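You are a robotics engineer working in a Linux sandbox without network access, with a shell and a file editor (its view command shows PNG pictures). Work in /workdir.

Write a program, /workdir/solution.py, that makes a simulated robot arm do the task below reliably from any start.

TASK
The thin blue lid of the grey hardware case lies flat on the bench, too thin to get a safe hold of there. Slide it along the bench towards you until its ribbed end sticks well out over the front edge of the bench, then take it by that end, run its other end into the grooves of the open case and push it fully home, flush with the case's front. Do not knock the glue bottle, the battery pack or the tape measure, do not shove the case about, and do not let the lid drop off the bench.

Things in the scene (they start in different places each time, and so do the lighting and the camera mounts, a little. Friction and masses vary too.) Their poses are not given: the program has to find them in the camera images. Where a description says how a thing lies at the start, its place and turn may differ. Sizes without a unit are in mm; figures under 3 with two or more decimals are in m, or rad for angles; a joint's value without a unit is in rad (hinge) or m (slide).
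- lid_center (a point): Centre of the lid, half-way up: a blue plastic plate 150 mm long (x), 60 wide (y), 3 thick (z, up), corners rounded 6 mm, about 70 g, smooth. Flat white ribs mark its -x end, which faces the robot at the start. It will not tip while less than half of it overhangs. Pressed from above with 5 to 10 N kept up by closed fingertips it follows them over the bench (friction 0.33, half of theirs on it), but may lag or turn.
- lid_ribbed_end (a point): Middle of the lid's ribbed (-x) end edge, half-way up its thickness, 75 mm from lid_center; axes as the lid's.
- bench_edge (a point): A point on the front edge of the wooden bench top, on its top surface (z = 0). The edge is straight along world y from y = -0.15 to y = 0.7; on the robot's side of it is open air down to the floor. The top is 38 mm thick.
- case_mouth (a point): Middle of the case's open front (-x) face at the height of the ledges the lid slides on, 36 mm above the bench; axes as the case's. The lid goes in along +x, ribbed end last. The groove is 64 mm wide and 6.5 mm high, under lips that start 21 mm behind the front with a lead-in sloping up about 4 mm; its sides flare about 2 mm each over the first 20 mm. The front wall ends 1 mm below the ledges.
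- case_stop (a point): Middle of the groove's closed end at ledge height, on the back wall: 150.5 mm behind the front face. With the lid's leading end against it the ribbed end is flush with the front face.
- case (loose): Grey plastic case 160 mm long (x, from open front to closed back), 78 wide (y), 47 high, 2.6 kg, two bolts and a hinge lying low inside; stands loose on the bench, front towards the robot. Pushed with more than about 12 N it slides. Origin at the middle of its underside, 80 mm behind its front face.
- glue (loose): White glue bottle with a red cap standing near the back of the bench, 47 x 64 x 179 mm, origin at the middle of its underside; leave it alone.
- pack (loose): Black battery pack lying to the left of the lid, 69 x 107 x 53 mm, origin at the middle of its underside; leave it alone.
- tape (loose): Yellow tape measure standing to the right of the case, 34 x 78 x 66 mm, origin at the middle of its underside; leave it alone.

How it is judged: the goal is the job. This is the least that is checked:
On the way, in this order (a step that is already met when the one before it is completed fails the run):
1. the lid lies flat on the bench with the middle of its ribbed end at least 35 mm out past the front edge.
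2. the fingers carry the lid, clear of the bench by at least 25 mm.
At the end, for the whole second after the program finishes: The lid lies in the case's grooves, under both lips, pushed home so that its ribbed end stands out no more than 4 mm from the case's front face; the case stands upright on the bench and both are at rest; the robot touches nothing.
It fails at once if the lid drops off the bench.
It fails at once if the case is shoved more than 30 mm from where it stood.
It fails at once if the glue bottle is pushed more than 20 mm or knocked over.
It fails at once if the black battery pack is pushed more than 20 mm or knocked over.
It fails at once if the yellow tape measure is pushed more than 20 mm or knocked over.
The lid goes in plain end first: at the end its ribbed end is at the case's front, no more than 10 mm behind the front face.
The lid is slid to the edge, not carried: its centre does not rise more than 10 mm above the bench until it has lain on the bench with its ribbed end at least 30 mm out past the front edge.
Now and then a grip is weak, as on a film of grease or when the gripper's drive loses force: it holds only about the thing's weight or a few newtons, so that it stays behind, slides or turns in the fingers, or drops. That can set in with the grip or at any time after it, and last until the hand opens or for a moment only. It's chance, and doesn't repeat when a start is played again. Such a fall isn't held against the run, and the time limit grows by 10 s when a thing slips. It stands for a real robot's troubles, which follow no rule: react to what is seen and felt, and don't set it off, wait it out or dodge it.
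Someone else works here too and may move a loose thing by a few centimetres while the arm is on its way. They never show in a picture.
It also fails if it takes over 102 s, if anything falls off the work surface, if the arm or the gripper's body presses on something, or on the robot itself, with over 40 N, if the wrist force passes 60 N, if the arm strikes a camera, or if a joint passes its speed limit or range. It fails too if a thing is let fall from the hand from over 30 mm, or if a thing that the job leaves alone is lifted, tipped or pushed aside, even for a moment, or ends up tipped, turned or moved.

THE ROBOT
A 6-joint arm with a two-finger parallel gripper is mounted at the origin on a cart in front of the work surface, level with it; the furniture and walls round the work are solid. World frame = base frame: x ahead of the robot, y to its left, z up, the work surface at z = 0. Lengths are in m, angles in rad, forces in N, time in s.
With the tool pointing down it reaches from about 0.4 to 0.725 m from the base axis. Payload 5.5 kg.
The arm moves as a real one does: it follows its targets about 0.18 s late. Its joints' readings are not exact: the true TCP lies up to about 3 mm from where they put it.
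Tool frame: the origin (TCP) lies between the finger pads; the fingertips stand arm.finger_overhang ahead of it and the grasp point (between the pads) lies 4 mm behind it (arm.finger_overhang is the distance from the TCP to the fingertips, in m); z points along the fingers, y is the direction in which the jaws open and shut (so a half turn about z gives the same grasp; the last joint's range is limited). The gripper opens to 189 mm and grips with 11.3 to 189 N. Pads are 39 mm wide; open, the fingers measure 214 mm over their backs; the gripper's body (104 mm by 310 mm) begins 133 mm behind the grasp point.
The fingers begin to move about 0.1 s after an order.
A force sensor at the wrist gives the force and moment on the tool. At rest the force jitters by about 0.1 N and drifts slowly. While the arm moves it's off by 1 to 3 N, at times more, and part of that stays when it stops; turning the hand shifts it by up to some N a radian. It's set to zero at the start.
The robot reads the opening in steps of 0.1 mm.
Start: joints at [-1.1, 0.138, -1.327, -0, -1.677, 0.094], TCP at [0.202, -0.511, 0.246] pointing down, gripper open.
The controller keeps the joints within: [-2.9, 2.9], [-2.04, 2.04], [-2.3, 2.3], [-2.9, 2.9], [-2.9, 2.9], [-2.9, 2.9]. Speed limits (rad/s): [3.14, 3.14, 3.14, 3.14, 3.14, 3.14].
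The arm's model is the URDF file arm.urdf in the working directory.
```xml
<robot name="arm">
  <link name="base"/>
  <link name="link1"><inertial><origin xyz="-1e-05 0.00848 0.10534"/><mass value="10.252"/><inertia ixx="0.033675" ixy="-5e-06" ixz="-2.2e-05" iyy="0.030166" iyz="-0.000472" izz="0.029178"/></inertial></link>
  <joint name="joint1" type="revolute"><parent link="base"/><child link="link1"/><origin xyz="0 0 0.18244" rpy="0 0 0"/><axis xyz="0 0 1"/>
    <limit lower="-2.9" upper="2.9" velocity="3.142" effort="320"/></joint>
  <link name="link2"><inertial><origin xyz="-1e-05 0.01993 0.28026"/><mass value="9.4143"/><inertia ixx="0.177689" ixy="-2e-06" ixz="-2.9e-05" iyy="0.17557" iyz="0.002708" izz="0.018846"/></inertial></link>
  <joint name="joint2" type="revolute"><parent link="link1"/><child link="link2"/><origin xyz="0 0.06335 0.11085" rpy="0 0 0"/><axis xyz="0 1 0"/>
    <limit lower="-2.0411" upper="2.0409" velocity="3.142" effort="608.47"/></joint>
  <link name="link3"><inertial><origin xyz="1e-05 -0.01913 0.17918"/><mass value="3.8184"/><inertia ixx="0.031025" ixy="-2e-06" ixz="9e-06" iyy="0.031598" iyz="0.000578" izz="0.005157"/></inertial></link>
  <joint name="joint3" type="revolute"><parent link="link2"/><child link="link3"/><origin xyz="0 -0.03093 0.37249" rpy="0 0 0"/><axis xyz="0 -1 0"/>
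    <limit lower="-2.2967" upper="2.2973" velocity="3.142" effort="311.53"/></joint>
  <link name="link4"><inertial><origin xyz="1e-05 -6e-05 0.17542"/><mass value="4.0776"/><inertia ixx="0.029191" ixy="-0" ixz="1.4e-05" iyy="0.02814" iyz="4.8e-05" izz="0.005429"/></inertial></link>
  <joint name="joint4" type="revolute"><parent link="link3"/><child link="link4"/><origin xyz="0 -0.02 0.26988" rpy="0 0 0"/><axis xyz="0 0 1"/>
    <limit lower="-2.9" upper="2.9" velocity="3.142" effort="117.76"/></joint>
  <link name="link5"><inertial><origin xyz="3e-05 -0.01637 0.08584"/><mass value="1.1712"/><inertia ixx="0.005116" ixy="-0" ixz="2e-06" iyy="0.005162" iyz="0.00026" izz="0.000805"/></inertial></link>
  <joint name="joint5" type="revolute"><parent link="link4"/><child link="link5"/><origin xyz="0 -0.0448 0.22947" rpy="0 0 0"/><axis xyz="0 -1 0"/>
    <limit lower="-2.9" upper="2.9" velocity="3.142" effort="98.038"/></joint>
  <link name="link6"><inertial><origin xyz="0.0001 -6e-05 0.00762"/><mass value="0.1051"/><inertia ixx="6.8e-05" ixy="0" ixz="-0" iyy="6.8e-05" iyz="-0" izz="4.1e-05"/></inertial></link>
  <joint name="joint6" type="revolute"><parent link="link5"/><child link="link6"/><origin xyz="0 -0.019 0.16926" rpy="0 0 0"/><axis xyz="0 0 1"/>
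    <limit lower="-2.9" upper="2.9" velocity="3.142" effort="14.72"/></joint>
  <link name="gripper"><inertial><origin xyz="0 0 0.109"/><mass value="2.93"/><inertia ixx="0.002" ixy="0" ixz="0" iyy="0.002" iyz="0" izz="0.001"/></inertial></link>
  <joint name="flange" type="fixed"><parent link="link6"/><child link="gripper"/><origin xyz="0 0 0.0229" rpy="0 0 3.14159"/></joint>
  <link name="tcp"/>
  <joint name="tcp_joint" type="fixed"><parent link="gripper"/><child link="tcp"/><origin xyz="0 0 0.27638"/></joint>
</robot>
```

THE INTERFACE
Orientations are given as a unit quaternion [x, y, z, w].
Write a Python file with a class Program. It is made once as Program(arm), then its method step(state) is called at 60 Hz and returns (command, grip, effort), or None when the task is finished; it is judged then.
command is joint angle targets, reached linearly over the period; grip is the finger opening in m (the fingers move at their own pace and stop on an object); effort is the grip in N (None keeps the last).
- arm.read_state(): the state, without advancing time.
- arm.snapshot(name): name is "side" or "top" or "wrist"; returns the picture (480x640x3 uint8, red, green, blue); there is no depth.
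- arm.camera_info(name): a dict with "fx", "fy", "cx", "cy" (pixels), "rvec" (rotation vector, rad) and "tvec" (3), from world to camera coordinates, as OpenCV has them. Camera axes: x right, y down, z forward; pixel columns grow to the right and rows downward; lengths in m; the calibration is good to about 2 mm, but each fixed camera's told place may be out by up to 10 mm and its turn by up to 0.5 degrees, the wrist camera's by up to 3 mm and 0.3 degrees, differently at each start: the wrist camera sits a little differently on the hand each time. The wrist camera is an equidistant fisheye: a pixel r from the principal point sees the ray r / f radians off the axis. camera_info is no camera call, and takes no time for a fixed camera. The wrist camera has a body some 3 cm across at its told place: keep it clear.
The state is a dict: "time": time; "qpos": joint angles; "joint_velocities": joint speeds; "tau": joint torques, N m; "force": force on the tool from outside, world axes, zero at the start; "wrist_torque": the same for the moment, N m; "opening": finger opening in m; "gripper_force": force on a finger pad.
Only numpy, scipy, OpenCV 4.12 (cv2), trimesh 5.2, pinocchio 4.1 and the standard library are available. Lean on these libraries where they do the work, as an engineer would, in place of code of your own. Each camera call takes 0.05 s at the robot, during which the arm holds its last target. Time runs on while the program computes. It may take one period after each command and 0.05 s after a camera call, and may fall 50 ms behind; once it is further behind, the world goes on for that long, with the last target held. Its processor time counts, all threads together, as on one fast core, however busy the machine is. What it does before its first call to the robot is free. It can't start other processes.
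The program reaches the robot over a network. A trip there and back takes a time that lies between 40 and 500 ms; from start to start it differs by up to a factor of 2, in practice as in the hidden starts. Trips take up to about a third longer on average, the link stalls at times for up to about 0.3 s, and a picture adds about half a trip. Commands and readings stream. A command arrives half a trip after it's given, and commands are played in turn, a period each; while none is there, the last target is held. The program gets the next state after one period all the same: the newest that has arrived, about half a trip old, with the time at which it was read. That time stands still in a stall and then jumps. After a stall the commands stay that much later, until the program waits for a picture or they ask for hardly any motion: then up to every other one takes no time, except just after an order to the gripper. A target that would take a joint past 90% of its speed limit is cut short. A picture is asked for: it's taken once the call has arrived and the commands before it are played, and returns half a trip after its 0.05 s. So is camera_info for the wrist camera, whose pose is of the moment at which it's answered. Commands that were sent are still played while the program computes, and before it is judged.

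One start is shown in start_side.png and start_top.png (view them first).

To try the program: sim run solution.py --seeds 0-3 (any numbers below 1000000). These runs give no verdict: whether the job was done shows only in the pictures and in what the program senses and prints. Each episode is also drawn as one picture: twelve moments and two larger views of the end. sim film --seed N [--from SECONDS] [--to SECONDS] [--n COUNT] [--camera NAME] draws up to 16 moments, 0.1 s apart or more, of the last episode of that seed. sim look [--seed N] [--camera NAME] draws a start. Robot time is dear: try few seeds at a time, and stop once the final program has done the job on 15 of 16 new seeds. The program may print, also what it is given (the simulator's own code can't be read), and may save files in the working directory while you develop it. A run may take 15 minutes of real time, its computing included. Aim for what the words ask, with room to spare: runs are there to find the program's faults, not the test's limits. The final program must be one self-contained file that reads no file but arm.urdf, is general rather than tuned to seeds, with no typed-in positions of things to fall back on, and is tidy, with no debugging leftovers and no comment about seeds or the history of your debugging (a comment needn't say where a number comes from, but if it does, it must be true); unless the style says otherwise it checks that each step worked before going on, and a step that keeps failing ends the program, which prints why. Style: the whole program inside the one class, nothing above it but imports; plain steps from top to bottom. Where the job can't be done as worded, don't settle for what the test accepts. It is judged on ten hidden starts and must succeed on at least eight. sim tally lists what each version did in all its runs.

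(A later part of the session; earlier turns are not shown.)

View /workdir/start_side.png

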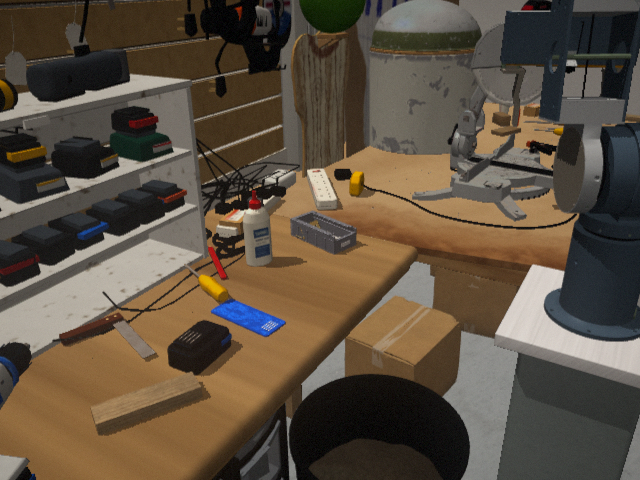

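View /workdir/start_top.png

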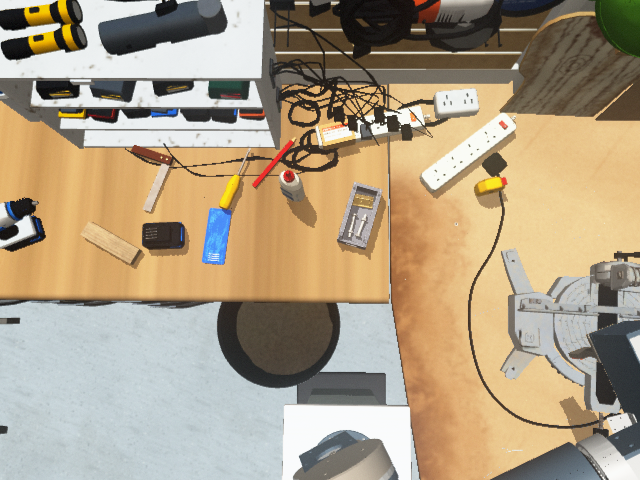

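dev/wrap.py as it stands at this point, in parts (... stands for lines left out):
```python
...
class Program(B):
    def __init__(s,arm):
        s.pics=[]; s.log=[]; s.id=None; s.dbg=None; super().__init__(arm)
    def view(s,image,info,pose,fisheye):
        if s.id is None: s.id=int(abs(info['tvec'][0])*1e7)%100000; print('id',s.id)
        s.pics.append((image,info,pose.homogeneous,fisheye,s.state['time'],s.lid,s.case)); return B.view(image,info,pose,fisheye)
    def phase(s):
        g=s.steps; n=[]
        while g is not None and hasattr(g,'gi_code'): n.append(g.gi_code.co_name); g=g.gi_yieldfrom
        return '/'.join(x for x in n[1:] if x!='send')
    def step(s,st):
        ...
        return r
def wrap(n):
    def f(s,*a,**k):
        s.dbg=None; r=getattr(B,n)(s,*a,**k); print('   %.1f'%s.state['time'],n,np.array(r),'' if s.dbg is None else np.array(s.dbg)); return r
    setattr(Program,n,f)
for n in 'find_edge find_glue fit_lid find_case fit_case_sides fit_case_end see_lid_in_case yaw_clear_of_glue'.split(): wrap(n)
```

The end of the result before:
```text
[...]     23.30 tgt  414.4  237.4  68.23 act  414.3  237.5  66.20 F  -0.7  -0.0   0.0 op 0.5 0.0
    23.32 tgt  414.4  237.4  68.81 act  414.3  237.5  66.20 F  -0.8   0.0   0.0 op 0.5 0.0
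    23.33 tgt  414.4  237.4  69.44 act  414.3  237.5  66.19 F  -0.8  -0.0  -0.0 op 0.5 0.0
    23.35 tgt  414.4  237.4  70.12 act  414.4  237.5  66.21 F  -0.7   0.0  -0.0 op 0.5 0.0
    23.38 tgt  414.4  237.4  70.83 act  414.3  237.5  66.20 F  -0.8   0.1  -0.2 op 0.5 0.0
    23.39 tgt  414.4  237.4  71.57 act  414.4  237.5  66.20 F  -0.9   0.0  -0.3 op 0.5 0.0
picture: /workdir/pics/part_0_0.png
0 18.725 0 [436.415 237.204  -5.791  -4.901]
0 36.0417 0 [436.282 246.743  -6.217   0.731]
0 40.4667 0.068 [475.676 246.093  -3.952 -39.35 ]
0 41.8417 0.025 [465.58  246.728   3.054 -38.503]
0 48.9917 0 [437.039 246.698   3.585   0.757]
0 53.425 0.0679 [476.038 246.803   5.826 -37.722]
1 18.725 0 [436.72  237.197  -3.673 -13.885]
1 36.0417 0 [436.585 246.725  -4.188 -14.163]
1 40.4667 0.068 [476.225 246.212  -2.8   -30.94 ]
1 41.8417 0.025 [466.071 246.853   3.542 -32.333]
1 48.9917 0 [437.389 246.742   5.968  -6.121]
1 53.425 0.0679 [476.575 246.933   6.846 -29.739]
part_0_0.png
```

View /workdir/pics/part_0_0.png

```bash
cd /workdir; cat > dev/a.py <<'E'
from u import *
P,p,v=load(53629)
def edges(prof,x):
    g=np.gradient(prof); out=[]
    for s in (1,-1):
        i=np.argmax(s*g); w=np.maximum(s*g[i-14:i+15],0); out.append((w*x[i-14:i+15]).sum()/w.sum())
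    return np.array(out)*1000
for k,h in ((7,0),(14,0),(15,.068),(16,.025),(18,0),(19,.068)):
    f=P.fit_lid(v[k],p[k][5],h); im=p[k][0].astype('f4'); v[k].tone=im[...,2]-im[...,0]
    y=np.arange(-.036,.036,.0001); W=[]
    for a in (-.06,-.03,0,.02,.04,.055):
        t,_=P.resample(v[k],f,np.arange(a,a+.012,.001),y,h+.003); W.append(np.ptp(edges(t.mean(0),y)))
    x=np.arange(-.082,.082,.0001); t,_=P.resample(v[k],f,x,np.r_[-.022:-.018:.001,.018:.022:.001],h+.003); e=edges(t.mean(1),x)
    print(k,np.array(W),np.ptp(e),e+(f[0]-v[k].pose.translation[0])*1000)
z=lambda im,x,y,W,H,k:cv2.resize(im[y:y+H,x:x+W],None,fx=k,fy=k,interpolation=cv2.INTER_CUBIC)
cv2.imwrite('dev/w.png',np.hstack([z(p[k][0],230,210,180,140,4) for k in (14,15)])[:,:,::-1])
E
python3 dev/a.py
```

View /workdir/dev/w.png

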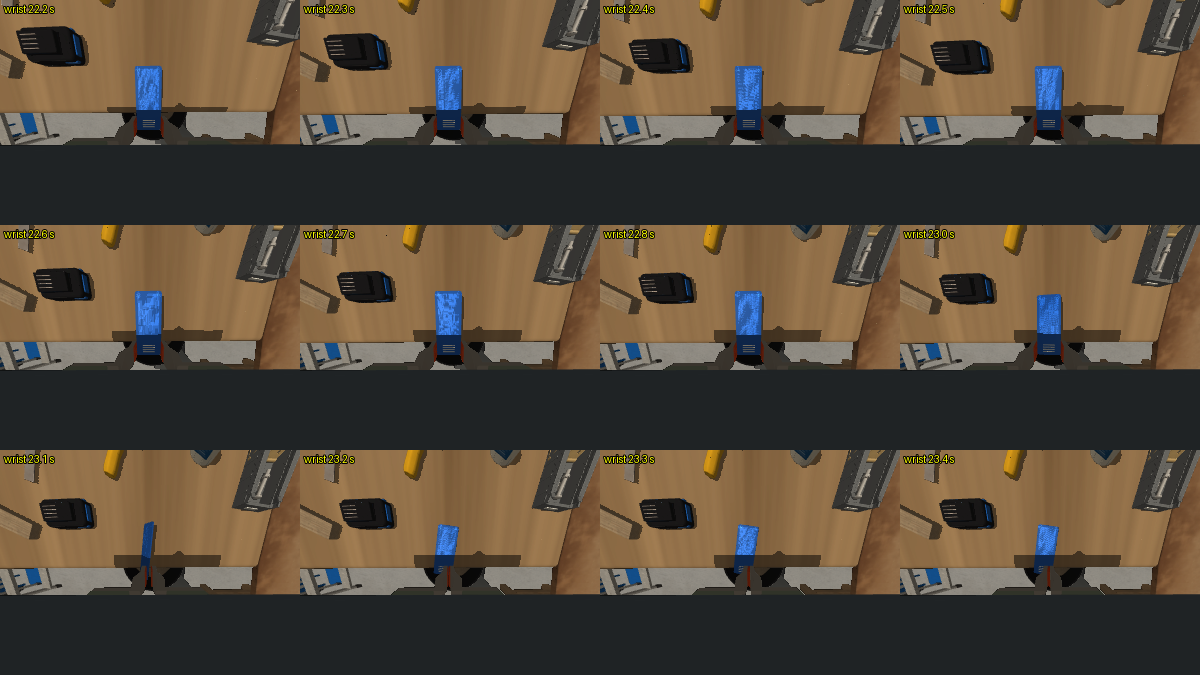

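```text
7 [14.067  7.363 25.602 60.026 60.142 60.396] 25.59527410134465 [-47.67  -22.074]
14 [60.047 59.963 60.407 60.49  60.414 60.385] 97.84933849805347 [-48.056  49.793]
15 [58.94  60.173 60.351 60.329 60.276 60.196] 97.26170980496093 [-46.983  50.278]
16 [58.936 60.272 60.42  60.37  60.295 60.356] 98.47863294025373 [-48.31   50.169]
18 [60.138 60.035 60.478 60.329 60.125 60.125] 98.13057626986465 [-47.965  50.166]
19 [58.912 60.169 60.34  60.277 60.316 60.159] 97.26095045555256 [-47.384  49.877]
```

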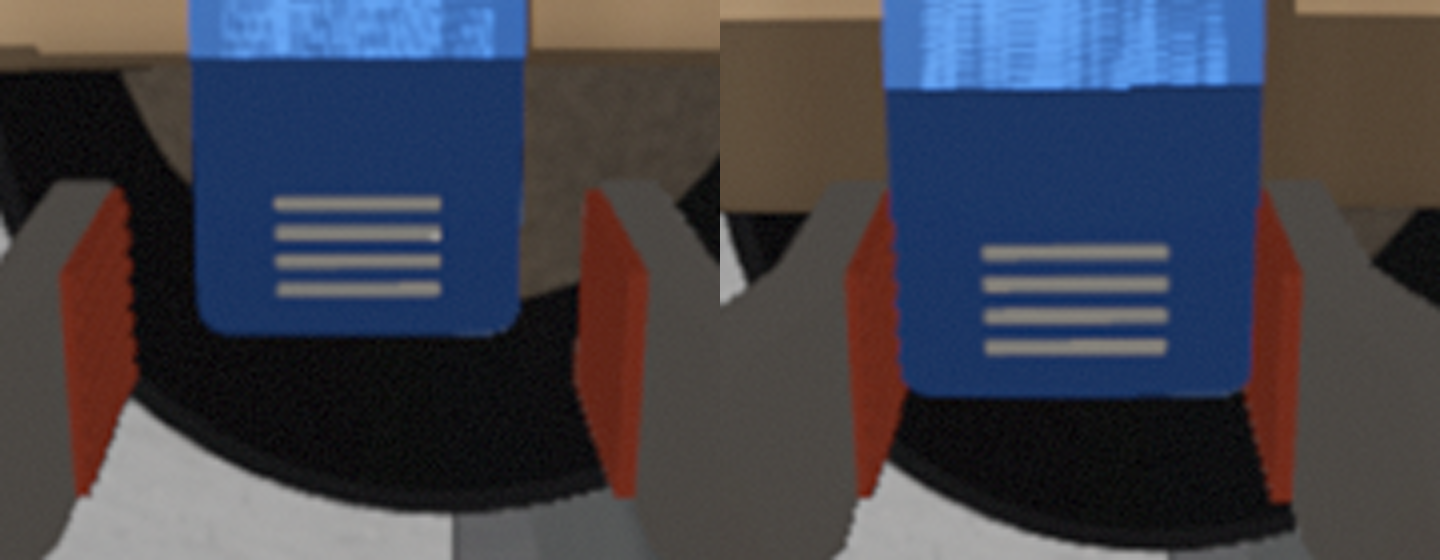

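```bash
cd /workdir; cat > dev/ed.py <<'E'
import re
class Ed:
    def __init__(s): s.t=open('solution.py').read()
    def rep(s,a,b):
        assert s.t.count(a)==1,(s.t.count(a),a); s.t=s.t.replace(a,b)
    def fn(s,name,new):
        m=re.search(r'    def %s\(.*?\n(?=\n    (def |@|# ---)|\Z)'%name,s.t,re.S); s.t=s.t[:m.start()]+new.strip('\n')+'\n'+s.t[m.end():]
    def save(s): open('solution.py','w').write(s.t)
E
cat > dev/e1.py <<'E'
from ed import Ed
e=Ed()
e.rep("PAD_HALF_WIDTH, FINGER_THICKNESS, GRASP_POINT = 0.0195, 0.0125, 0.004","EDGE_RIGHT_END = -0.15\n    PAD_HALF_WIDTH, FINGER_THICKNESS = 0.0195, 0.0125")
e.rep("    GRIP_FORCE = 40.0\n","    GRIP_DEPTH = 0.028      # from the fingertips up to the held lid\n    GRIP_FORCE = 40.0\n")
e.rep("0.068    # of the lid's underside; the fingertips then clear the case","0.054    # of the lid's underside, just above the case")
e.rep("self.LID_THICKNESS / 2 - self.GRASP_POINT + self.height_error","self.LID_THICKNESS / 2 + self.tips_at(-self.GRIP_DEPTH)\n\n    def tips_at(self, height):\n        return height + self.arm.finger_overhang + self.height_error")
e.rep("self.target = self.edge = self.lid = self.case = self.glue = self.pick_place = None","self.target = self.seen_from = self.tare = None\n        self.edge = self.lid = self.case = self.glue = None")
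e.rep("            yield from self.lay_back()\n","            yield from self.recover()\n")
e.fn('survey','''
    def survey(self):
        """Find the things from above, calibrate the wrist camera, and measure the edge and the case with it."""
        top = self.picture("top")
        self.lid = self.find_lid(top)
        self.case = self.find_case(top, (np.mean(self.REACH), 0.0, 0.0), (0.25, 0.4), 0.6, 0.45)
        self.glue = self.find_glue(top)
        x, y, yaw = self.ahead(self.case, -0.04)
        yield from self.swing([x, y, 0.22, yaw])
        yield from self.move([x, y, 0.13, yaw])
        case_view = self.picture("wrist")
        yield from self.move(self.above_lid())
        view = self.picture("wrist")
        self.calibrate_mount(view)
        _, skew = self.find_edge(self.aim(view))
        self.joint_error[5] += skew    # the edge runs along y, so any skew is the hand's own
        self.joints[5] += skew
        self.target[3] -= skew
        self.edge, _ = self.find_edge(self.aim(view))
        self.measure_case(self.aim(case_view))
''')
e.fn('slide_goal','''
    def slide_goal(self):
        """The lid's place square to the edge, with room for the fingers before the edge ends."""
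        x = self.edge - self.OVERHANG + self.LID_LENGTH / 2
        return np.array([x, max(self.lid[1], self.EDGE_RIGHT_END + 0.1), 0.0])
''')
e.rep("touch = self.LID_THICKNESS + self.arm.finger_overhang","touch = self.tips_at(self.LID_THICKNESS)")
e.rep("self.height_error = self.hand().translation[2] - touch","self.height_error += self.hand().translation[2] - touch")
e.rep("yield from self.move(self.holding(self.lid, 0.03))","yield from self.move(self.holding(self.lid, 0.045))")
e.fn('pick_up','''
    def pick_up(self):
        """Pinch the overhanging end by its sides and lift it in over the bench."""
        if not (yield from self.move(self.holding(self.lid, 0.0), speed=0.03, limit=self.JAM_FORCE)):
            self.say("The fingers met something beside the lid.")
            return False
        self.grip = 0.0
        yield from self.wait_for_fingers()
        if not self.pinching():
            self.say("The fingers did not close on the lid.")
            return False
        yield from self.move(self.holding(self.lid, 0.042), speed=0.08, settle=False)
        yield from self.move(self.holding(self.ahead(self.lid, 0.025), self.CARRY_HEIGHT))
        return self.check_hold(self.picture("wrist"))
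''')
e.fn('see_held_lid','''
    def see_held_lid(self, view):
        """Update the place of the lid in the fingers. Return how far its held and its plain end have sunk."""
        height = self.hand().translation[2] - self.hand_height(0.0)
        fit = self.fit_lid(view, self.ahead(self.seen_from, self.LID_LENGTH / 2 - self.HOLD), height, level=False)
        self.lid = fit[:3]
        return height - fit[3:]
''')
e.fn('check_hold','''
    def check_hold(self, view):
        if not self.pinching():
            self.say("The lid has slipped out of the fingers.")
            return False
        held_end, plain_end = np.abs(self.see_held_lid(view))
        slid = np.linalg.norm(self.holding(self.lid, 0.0)[:2] - self.seen_from[:2])
        if plain_end > 0.004 or held_end > 0.008 or slid > 0.008:
            self.say("The lid has slipped in the fingers.")
            return False
        return True
''')
e.fn('line_up','''
    def line_up(self):
        """Bring the lid's plain end to the case's mouth, measuring the case anew if it has been moved."""
        entry = self.LEDGE_HEIGHT + self.GROOVE_HEIGHT / 2    # about half-way between ledge and lead-in
        for _ in range(self.TRIES):
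            yield from self.move(self.feeding(-0.018, self.CARRY_HEIGHT))
            view = self.picture("wrist")
            if not self.check_hold(view):
                return False
            if self.check_mouth(view):
                yield from self.move(self.feeding(-0.02, entry), settle=False)
                yield from self.move(self.feeding(-0.01, entry), speed=0.025)
                view = self.picture("wrist")
                if not self.check_hold(view):
                    return False
                if self.check_mouth(view):
                    return True
                yield from self.move(self.feeding(-0.018, self.CARRY_HEIGHT), settle=False)
            self.say("The case has been moved.")
            for depth in (0.03, 0.05):
                free = yield from self.move(self.feeding(depth, self.CARRY_HEIGHT), speed=0.04, limit=self.JAM_FORCE)
                view = self.picture("wrist")
                if not (self.check_hold(view) and free):
                    return False
                self.measure_case(view)
        return False
''')
e.rep("        hand = self.hand()\n        goal =","        goal =")
e.fn('feed_in','''
    def feed_in(self):
        """Run the lid along the middle of the grooves. Once it is under the lips it can do without the grip."""
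        height = self.LEDGE_HEIGHT + (self.GROOVE_HEIGHT - self.LID_THICKNESS) / 2
        for goal in self.FEED_DEPTHS:
            free = yield from self.move(self.feeding(goal, height), speed=0.025, limit=self.JAM_FORCE)
            view = self.picture("wrist")
            depth, under_lips = self.see_lid_in_case(view)
            if not under_lips:
                self.say("The lid has not gone under the lips.")
                return False
            self.case, _ = self.fit_case_sides(view, self.case, 0.02)
            if not (free and self.pinching()):
                self.say("The lid jams or slips.")
                break
        self.say(f"The lid is {1000 * depth:.0f} mm into the grooves.")
        return True
''')
e.fn('lay_back','''
    def recover(self):
        """Get the lid to lie flat on the bench again, wherever a failed try has left it."""
        if self.pinching():
            yield from self.back_out(self.HOLD)
        if self.pinching():
            yield from self.lay_at_edge()
        yield from self.move([*self.target[:2], 0.08, self.target[3]], settle=False)
        self.grip = self.OPENING
        yield from self.move(self.holding(self.lid, 0.14))
        fit = self.fit_lid(self.picture("wrist"), self.lid, 0.015, level=False)
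        self.lid = fit[:3]
        if fit[4] > self.LEDGE_HEIGHT / 2:
            self.say("The lid leans on the case.")
            x, y, _, yaw = self.holding(self.ahead(self.lid, 0.025), 0.0)
            yield from self.move([x, y, self.tips_at(0.04), yaw])
            yield from self.move([x, y, self.tips_at(0.003), yaw], speed=0.025, limit=self.JAM_FORCE)
            self.grip = 0.0
            yield from self.wait_for_fingers()
            yield from self.move(self.target + [0, 0, 0.002, 0], settle=False)
            yield from self.back_out(self.HOLD + 0.025)
            self.grip = self.OPENING
            yield from self.wait_for_fingers()
            yield from self.move([*self.target[:2], 0.08, yaw], settle=False)

    def back_out(self, hold):
        """Draw a lid held this far from its ribbed end back until it is clear of the case."""
        along, across = self.local(self.case, self.target[:2])
        depth = along + self.LID_LENGTH - hold + 0.008
        if depth > 0 and abs(across) < self.CASE_WIDTH:
            yield from self.move(self.target - [*(depth * self.heading(self.case)), 0, 0], speed=0.05)

    def lay_at_edge(self):
        """Put the lid down overhanging the edge, however it now sits in the fingers."""
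        goal = self.slide_goal()
        yield from self.move([*self.holding(self.ahead(goal, 0.01), 0.0)[:2], self.target[2], 0.0], speed=0.08)
        view = self.picture("wrist")
        if not self.pinching():
            return
        sunk, _ = self.see_held_lid(view)
        x, y = self.target[:2] + [goal[0] + 0.003 - self.lid[0], 0.0]
        z = self.hand_height(sunk + 0.004)
        if x + self.PAD_HALF_WIDTH > self.edge - 0.006:
            z = max(z, self.tips_at(0.002))
        yield from self.move([x, y, self.target[2], 0.0], speed=0.08, settle=False)
        yield from self.move([x, y, z, 0.0], speed=0.03, limit=2 * self.JAM_FORCE)
        self.grip = self.OPENING
        yield from self.wait_for_fingers()
''')
e.fn('push_home','''
    def push_home(self):
        """Let go, and push on the ribbed end with closed fingertips until the lid meets its stop."""
        def behind(gap, tips):
            x, y, yaw = self.ahead(self.case, -gap - self.PAD_HALF_WIDTH)
            return [x, y, self.tips_at(tips), yaw]

        self.grip = self.OPENING
        yield from self.wait_for_fingers()
        depth, _ = self.see_lid_in_case(self.picture("wrist"))
        tips = self.LEDGE_HEIGHT - 0.002    # high enough for the hand's body to pass over the bottle
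        for _ in range(self.TRIES):
            proud = self.LID_LENGTH - depth
            sag = (self.GROOVE_HEIGHT - self.LID_THICKNESS) * proud / depth
            yield from self.move(behind(proud + 0.016, tips - sag - 0.001))
            self.grip = 0.0
            yield from self.wait_for_fingers()
            if (yield from self.move(behind(0.004, tips), speed=0.03, limit=self.JAM_FORCE)):
                self.tare = yield from self.mean_force()
                way = np.array([*self.heading(self.case), 0.0])
                yield from self.creep(0.002 * way, 4.0, -way, self.HOME_FORCE)
            gap = -self.local(self.case, self.target[:2])[0] - self.PAD_HALF_WIDTH + 0.012
            yield from self.move(behind(gap, tips), settle=False)
            yield from self.move(behind(gap, 0.11), settle=False)
            yield from self.move(behind(0.005, 0.11))
            view = self.picture("wrist")
            self.case, _ = self.fit_case_sides(view, self.case, 0.04)
            self.case, _ = self.fit_case_end(view, self.case, self.CASE_LENGTH, self.CASE_HEIGHT)
            depth, under_lips = self.see_lid_in_case(view)
            if not under_lips:
                raise RuntimeError("the lid is no longer in the grooves")
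            self.say(f"The ribbed end stands {1000 * (self.LID_LENGTH - depth):.1f} mm out of the case.")
            if depth > self.LID_LENGTH - 0.002:
                self.say("The lid is home.")
                return
        raise RuntimeError("the lid does not go fully home")
''')
e.rep("        self.target = np.array(pose)\n        yield from self.move(pose)\n","        self.target = np.array(pose)\n")
e.rep('''Move in a straight line. If the force changes by more than the limit, stop and return False.''','''Move in a straight line. Given a force limit, stop and return False if it is passed or the grip fades.''')
e.rep('''        force = self.state["force"]
''','''        force = self.state["force"]
        watch_grip = np.isfinite(limit) and self.state["gripper_force"] > self.GRIP_FORCE / 2
''')
e.rep("if np.linalg.norm(load) > limit:",'if np.linalg.norm(load) > limit or (watch_grip and self.state["gripper_force"] < self.GRIP_FORCE / 4):')
e.fn('picture','''
    def picture(self, name):
        image = self.arm.snapshot(name)
        self.state = self.arm.read_state()
        if name != "wrist":
            info = self.arm.camera_info(name)
            return self.view(image, info, self.camera_pose(info), False)
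        self.seen_from = np.array([*self.hand().translation[:2], self.target[3]])
        view = self.view(image, self.wrist_info, None, True)
        view.joints = np.array(self.state["qpos"])
        return self.aim(view)

    def aim(self, view):
        """Give a wrist picture its camera pose by the latest calibration."""
        view.pose = self.forward(view.joints + self.joint_error) * self.mount
        view.pose.translation[2] -= self.height_error
        return view
''')
e.fn('fit_lid','''
    def fit_lid(self, view, guess, height, level=True):
        """Fit a lid whose plain end is in view: its place, then its height where it is held and at the plain end."""
        top = height + self.LID_THICKNESS
        half = np.array([self.LID_LENGTH, self.LID_WIDTH]) / 2
        outline = self.lid_outline(view, self.ahead(guess, 0.06)[:2], top)[::4]
        points = self.local(guess, self.on_plane(view, outline, top))
        end = points[points[:, 0] > points[:, 0].max() - 0.025]
        centre = self.world(guess, [end[:, 0].max() - half[0], (end[:, 1].min() + end[:, 1].max()) / 2])
        columns, rows = np.round(outline).astype(int).T
        beside_pads = cv2.dilate(view.redness, np.ones((9, 9)))[rows, columns] > self.PAD_REDNESS
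        rays, eye = self.rays(view, outline[~beside_pads]), view.pose.translation

        def misfit(fit):
            held_end, plain_end = (height, height) if level else fit[3:]
            drop = np.clip((held_end - plain_end) / (self.LID_LENGTH - self.HOLD), -0.9, 0.9)
            axes = pin.rpy.rpyToMatrix(0.0, np.arcsin(drop), fit[2])
            origin = (eye - [*fit[:2], plain_end + half[0] * drop + self.LID_THICKNESS]) @ axes
            turned = rays @ axes
            hits = origin[:2] - turned[:, :2] * origin[2] / turned[:, 2:]
            return self.outside(hits, half - self.LID_CORNER) - self.LID_CORNER

        fit = np.array([*centre, guess[2]] + ([] if level else [height, height]))
        for scale in (0.004, 0.0005):
            fit = least_squares(misfit, fit, loss="cauchy", f_scale=scale, x_scale=[1, 1, 15, 4, 4][:len(fit)],
                                max_nfev=40).x
        return fit
''')
e.t=e.t.replace(", self.lid, 0.0)[:3]",", self.lid, 0.0)").replace("place, 0.0)[:3]","place, 0.0)")
e.rep("view.redness > 1.6","view.redness > self.PAD_REDNESS")
e.rep("grey in between\n","grey in between\n    PAD_REDNESS = 1.6\n")
e.rep("    def find_case(self, view, around, half_range, turn_range):",'''    def measure_case(self, view):
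        """Place the case from a wrist picture taken above its front half."""
        case = self.find_case(view, self.ahead(self.case, self.CASE_LENGTH / 2), (0.08, 0.08), 0.4, 0.1)
        case, _ = self.fit_case_sides(view, case, 0.1)
        self.case, _ = self.fit_case_end(view, case, 0.0, self.LEDGE_HEIGHT)

    def check_mouth(self, view):
        """Whether the case's front, seen from before it, is where it was. If so, refine its place."""
        case, sides = self.fit_case_sides(view, self.case, 0.0)
        case, front = self.fit_case_end(view, case, 0.0, 0.0)
        if min(sides, front) < 0.2 or np.linalg.norm((case - self.case)[:2]) > 0.006:
            return False
        self.case = case
        return True

    def find_case(self, view, around, half_range, turn_range, least_score):''')
e.rep("        self.dbg = score\n        if score < 0.3:","        if score < least_score:")
e.rep("        allowed = np.outer(",'''        if view.fisheye:    # the hand is grey too
            grid = self.world(around, np.dstack(np.meshgrid(along, across, indexing="ij")))
            pads = self.mount.actInv(np.array([self.PAD_HALF_WIDTH, 0.0, self.arm.finger_overhang]))
            fingers = self.project(view, view.pose.act(pads))[1] - 4
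            grey[self.project(view, np.insert(grid, 2, self.CASE_HEIGHT, axis=-1))[..., 1] > fingers] = 0
        allowed = np.outer(''')
e.rep('''onto the outer and inner edges of its lips."""''','''onto the edges of its lips. Also return how clear they are."""''')
e.rep('''            found.append((score.max(), *self.world(place, [0.0, shifts[score.argmax()] * cell]), place[2]))
        return np.array(max(found)[1:])''','''            clarity = score.max() / max(2 * np.isfinite(tone[250]).sum(), 1)
            found.append((score.max(), clarity, *self.world(place, [0.0, shifts[score.argmax()] * cell]), place[2]))
        _, clarity, *place = max(found)
        return np.array(place), clarity''')
e.rep('''        return self.ahead(case, shifts[self.wood_ends(tone, 4).sum(axis=1).argmax()])''','''        clarity = self.wood_ends(tone, 4).mean(axis=1)
        return self.ahead(case, shifts[clarity.argmax()]), clarity.max()''')
e.fn('see_lid_in_case','''
    def see_lid_in_case(self, view):
        """How deep the lid's plain end is in the case, and whether the lips cover its sides."""
        top = self.LEDGE_HEIGHT + self.LID_THICKNESS
        outline = self.lid_outline(view, self.case[:2], top)
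        along, across = self.local(self.case, self.on_plane(view, outline, top)).T
        depth = np.median(along[along > along.max() - 0.004])
        sides = across[along > self.LEAD_IN_END]
        self.dbg = (sides.min(), sides.max()) if len(sides) else None
        return depth, depth > self.LEAD_IN_END + 0.005 and np.ptp(sides) < self.LID_WIDTH
''')
e.rep("LEDGE_HEIGHT, GROOVE_HEIGHT, LIP_GAP = 0.036, 0.0065, 0.055","LEDGE_HEIGHT, GROOVE_HEIGHT, LIP_GAP, LEAD_IN_END = 0.036, 0.0065, 0.055, 0.034")
e.rep("(0.045, 0.105)","(0.050, 0.105)")
e.save()
t=open('dev/wrap.py').read()
a=t.index("    def view("); b=t.index("    def phase")
t=t[:a]+'''    def view(s,image,info,pose,fisheye):
        if s.id is None: s.id=int(abs(info['tvec'][0])*1e7)%100000; print('id',s.id)
        s.im=(image,info); return B.view(image,info,pose,fisheye)
    def picture(s,n):
        v=super().picture(n); s.pics.append((*s.im,v.pose.homogeneous,v.fisheye,s.state['time'],s.lid,s.case)); return v
'''+t[b:]
t=t.replace("np.array(r),","np.hstack([r] if np.isscalar(r) else r),").replace("yaw_clear_of_glue'","yaw_clear_of_glue see_held_lid'")
open('dev/wrap.py','w').write(t)
E
python3 dev/e1.py && sed -i 's/p\[4:\]/p[1:]/' dev/show.py && sim run dev/wrap.py --seeds 1; python3 dev/show.py last; python3 dev/show.py last 12 line_up feed_in push_home
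```

View /workdir/dev/w.png

```text
seed 1: stopped at 26.31 s: the force at the wrist passed 60 N (26.31 s, 0.6 s of it while the program computed)
  peaks (forces smoothed over 0.04 s; joint_speed as a share of its limit): {'wrist_N': 60.69, 'joint_speed': 0.3}
  printed:
    id 40790
       0.3 fit_lid [0.5694 0.3531 0.2242] 
       0.3 find_case [ 0.5721 -0.0484 -0.12  ] 
       0.3 find_glue [0.7308 0.0672] 
       7.1 find_edge [0.4134 0.014 ] 
       7.1 find_edge [0.4134 0.    ] 
       7.1 find_case [ 0.5863 -0.0642 -0.12  ] 
       7.1 fit_case_sides [ 0.5866 -0.0615 -0.122   0.661 ] 
       7.1 fit_case_end [ 0.585  -0.0613 -0.122   0.447 ] 
       8.2 fit_lid [0.5759 0.3404 0.2305] 
       8.2 yaw_clear_of_glue [0.2305] 
       10.4 fit_lid [0.5761 0.3414 0.2273] 
       14.1 fit_lid [0.5752 0.3416 0.2221] 
       19.5 fit_lid [0.498  0.4623 0.2845] 
       24.8 fit_lid [ 0.3508  0.2237 -0.1106] 
seed 1 drawn, picture: /workdir/pics/film_17_1.png
1 run
survey/swing/move                                         2.8  0.5 [-2.2 -0.5 -0.9] [-0.   2.6  0.8]
bring_lid_to_edge/move                                    3.4  1.8 [-1.1 -0.6 -0.5] [-0.6 -0.   0.2]
bring_lid_to_edge/press_on_lid/move                       5.2  2.9 [-2.6 -1.9 -1.4] [1.6 1.3 2.6]
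bring_lid_to_edge/press_on_lid/wait                       8.0  0.2 [-1.9 -0.1 -0.6] [0.1 0.5 0.1]
bring_lid_to_edge/press_on_lid/mean_force                 8.2  0.2 [-1.3 -0.9 -0.6] [-0.8  0.   0.7]
bring_lid_to_edge/press_on_lid/creep                      8.4  2.6 [-1.1 -0.6 -0.4] [0.2 0.2 2. ]
bring_lid_to_edge/drag_lid                               11.1  5.3 [-0.5 -1.   2.3] [2.1 1.  8.2]
bring_lid_to_edge/move                                   16.4  2.0 [-3.2 -1.4 -3.1] [3.  2.6 7.8]
pick_up/move                                             18.5  2.0 [-1.5 -0.9 -1.5] [-0.1  0.6  1. ]
pick_up/wait_for_fingers/wait                            20.5  0.6 [-0.6 -0.5 -0.6] [-0.  -0.   0.3]
pick_up/move                                             21.2  1.8 [-2.9 -1.7 -2.3] [0.7 1.1 1.4]
lay_back/move                                            23.0  0.7 [-1.2 -0.5 -0.7] [-0.1  0.4  0.1]
bring_lid_to_edge/move                                   23.7  1.5 [-2.3 -0.8 -2.9] [0.3 0.7 2.4]
bring_lid_to_edge/press_on_lid/move                      25.2  2.9 [-3.2 -2.3 -2. ] [1.5 1.4 3. ]
bring_lid_to_edge/press_on_lid/wait                      28.1  0.2 [-1.7 -0.5 -1.3] [0.7 0.5 0.4]
bring_lid_to_edge/press_on_lid/mean_force                28.2  0.2 [-1.9 -0.4 -1.2] [-0.5  0.3  0.3]
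bring_lid_to_edge/press_on_lid/creep                     28.4  2.9 [-1.2 -0.5 -0.7] [0.3 0.6 1.8]
bring_lid_to_edge/drag_lid                               31.3  2.3 [ 0.3 -1.   2.1] [ 2.3  0.7 10.8]
bring_lid_to_edge/move                                   33.7  2.1 [-3.  -1.9 -2.7] [2.7 0.6 7.2]
pick_up/move                                             35.8  2.0 [-1.5 -1.1 -0.7] [0.1 0.7 0.8]
pick_up/wait_for_fingers/wait                            37.8  0.7 [-1.1 -0.5 -0.1] [-0.6  0.2  0.6]
pick_up/move                                             38.5  1.7 [-3.2 -1.2 -2.2] [0.7 1.1 1.4]
lay_back/move                                            40.2  3.6 [-2.8 -1.2 -2.2] [1.2 0.8 3. ]
lay_back/wait_for_fingers/wait                           43.9  0.8 [-1.  -0.5 -0.6] [-0.4  0.1  0.2]
lay_back/move                                            44.7  0.8 [-3.2 -1.9 -3.6] [1.2 1.4 0.2]
bring_lid_to_edge/move                                   45.5  3.3 [-2.3 -1.5 -2.3] [1.3 2.5 4.2]
pick_up/move                                             48.7  2.0 [-1.5 -0.7 -1. ] [0.2 0.7 1.1]
pick_up/wait_for_fingers/wait                            50.9  0.6 [-1.1 -0.5 -0.4] [-0.4  0.2  0.3]
pick_up/move                                             51.5  1.6 [-2.3 -1.2 -2.8] [1.6 1.5 1.4]
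lay_back/move                                            53.2  3.6 [-2.2 -1.5 -1.9] [1.2 0.7 2.2]
lay_back/wait_for_fingers/wait                           56.8  0.6 [-1.5 -0.4 -0.5] [-0.6  0.3  0.7]
lay_back/move                                            57.4  0.8 [-2.4 -1.8 -3.5] [0.6 1.  1.1]
                                                         58.2  0.0 [-0.2 -0.2  0.4] [-0.2 -0.2  0.4]
```

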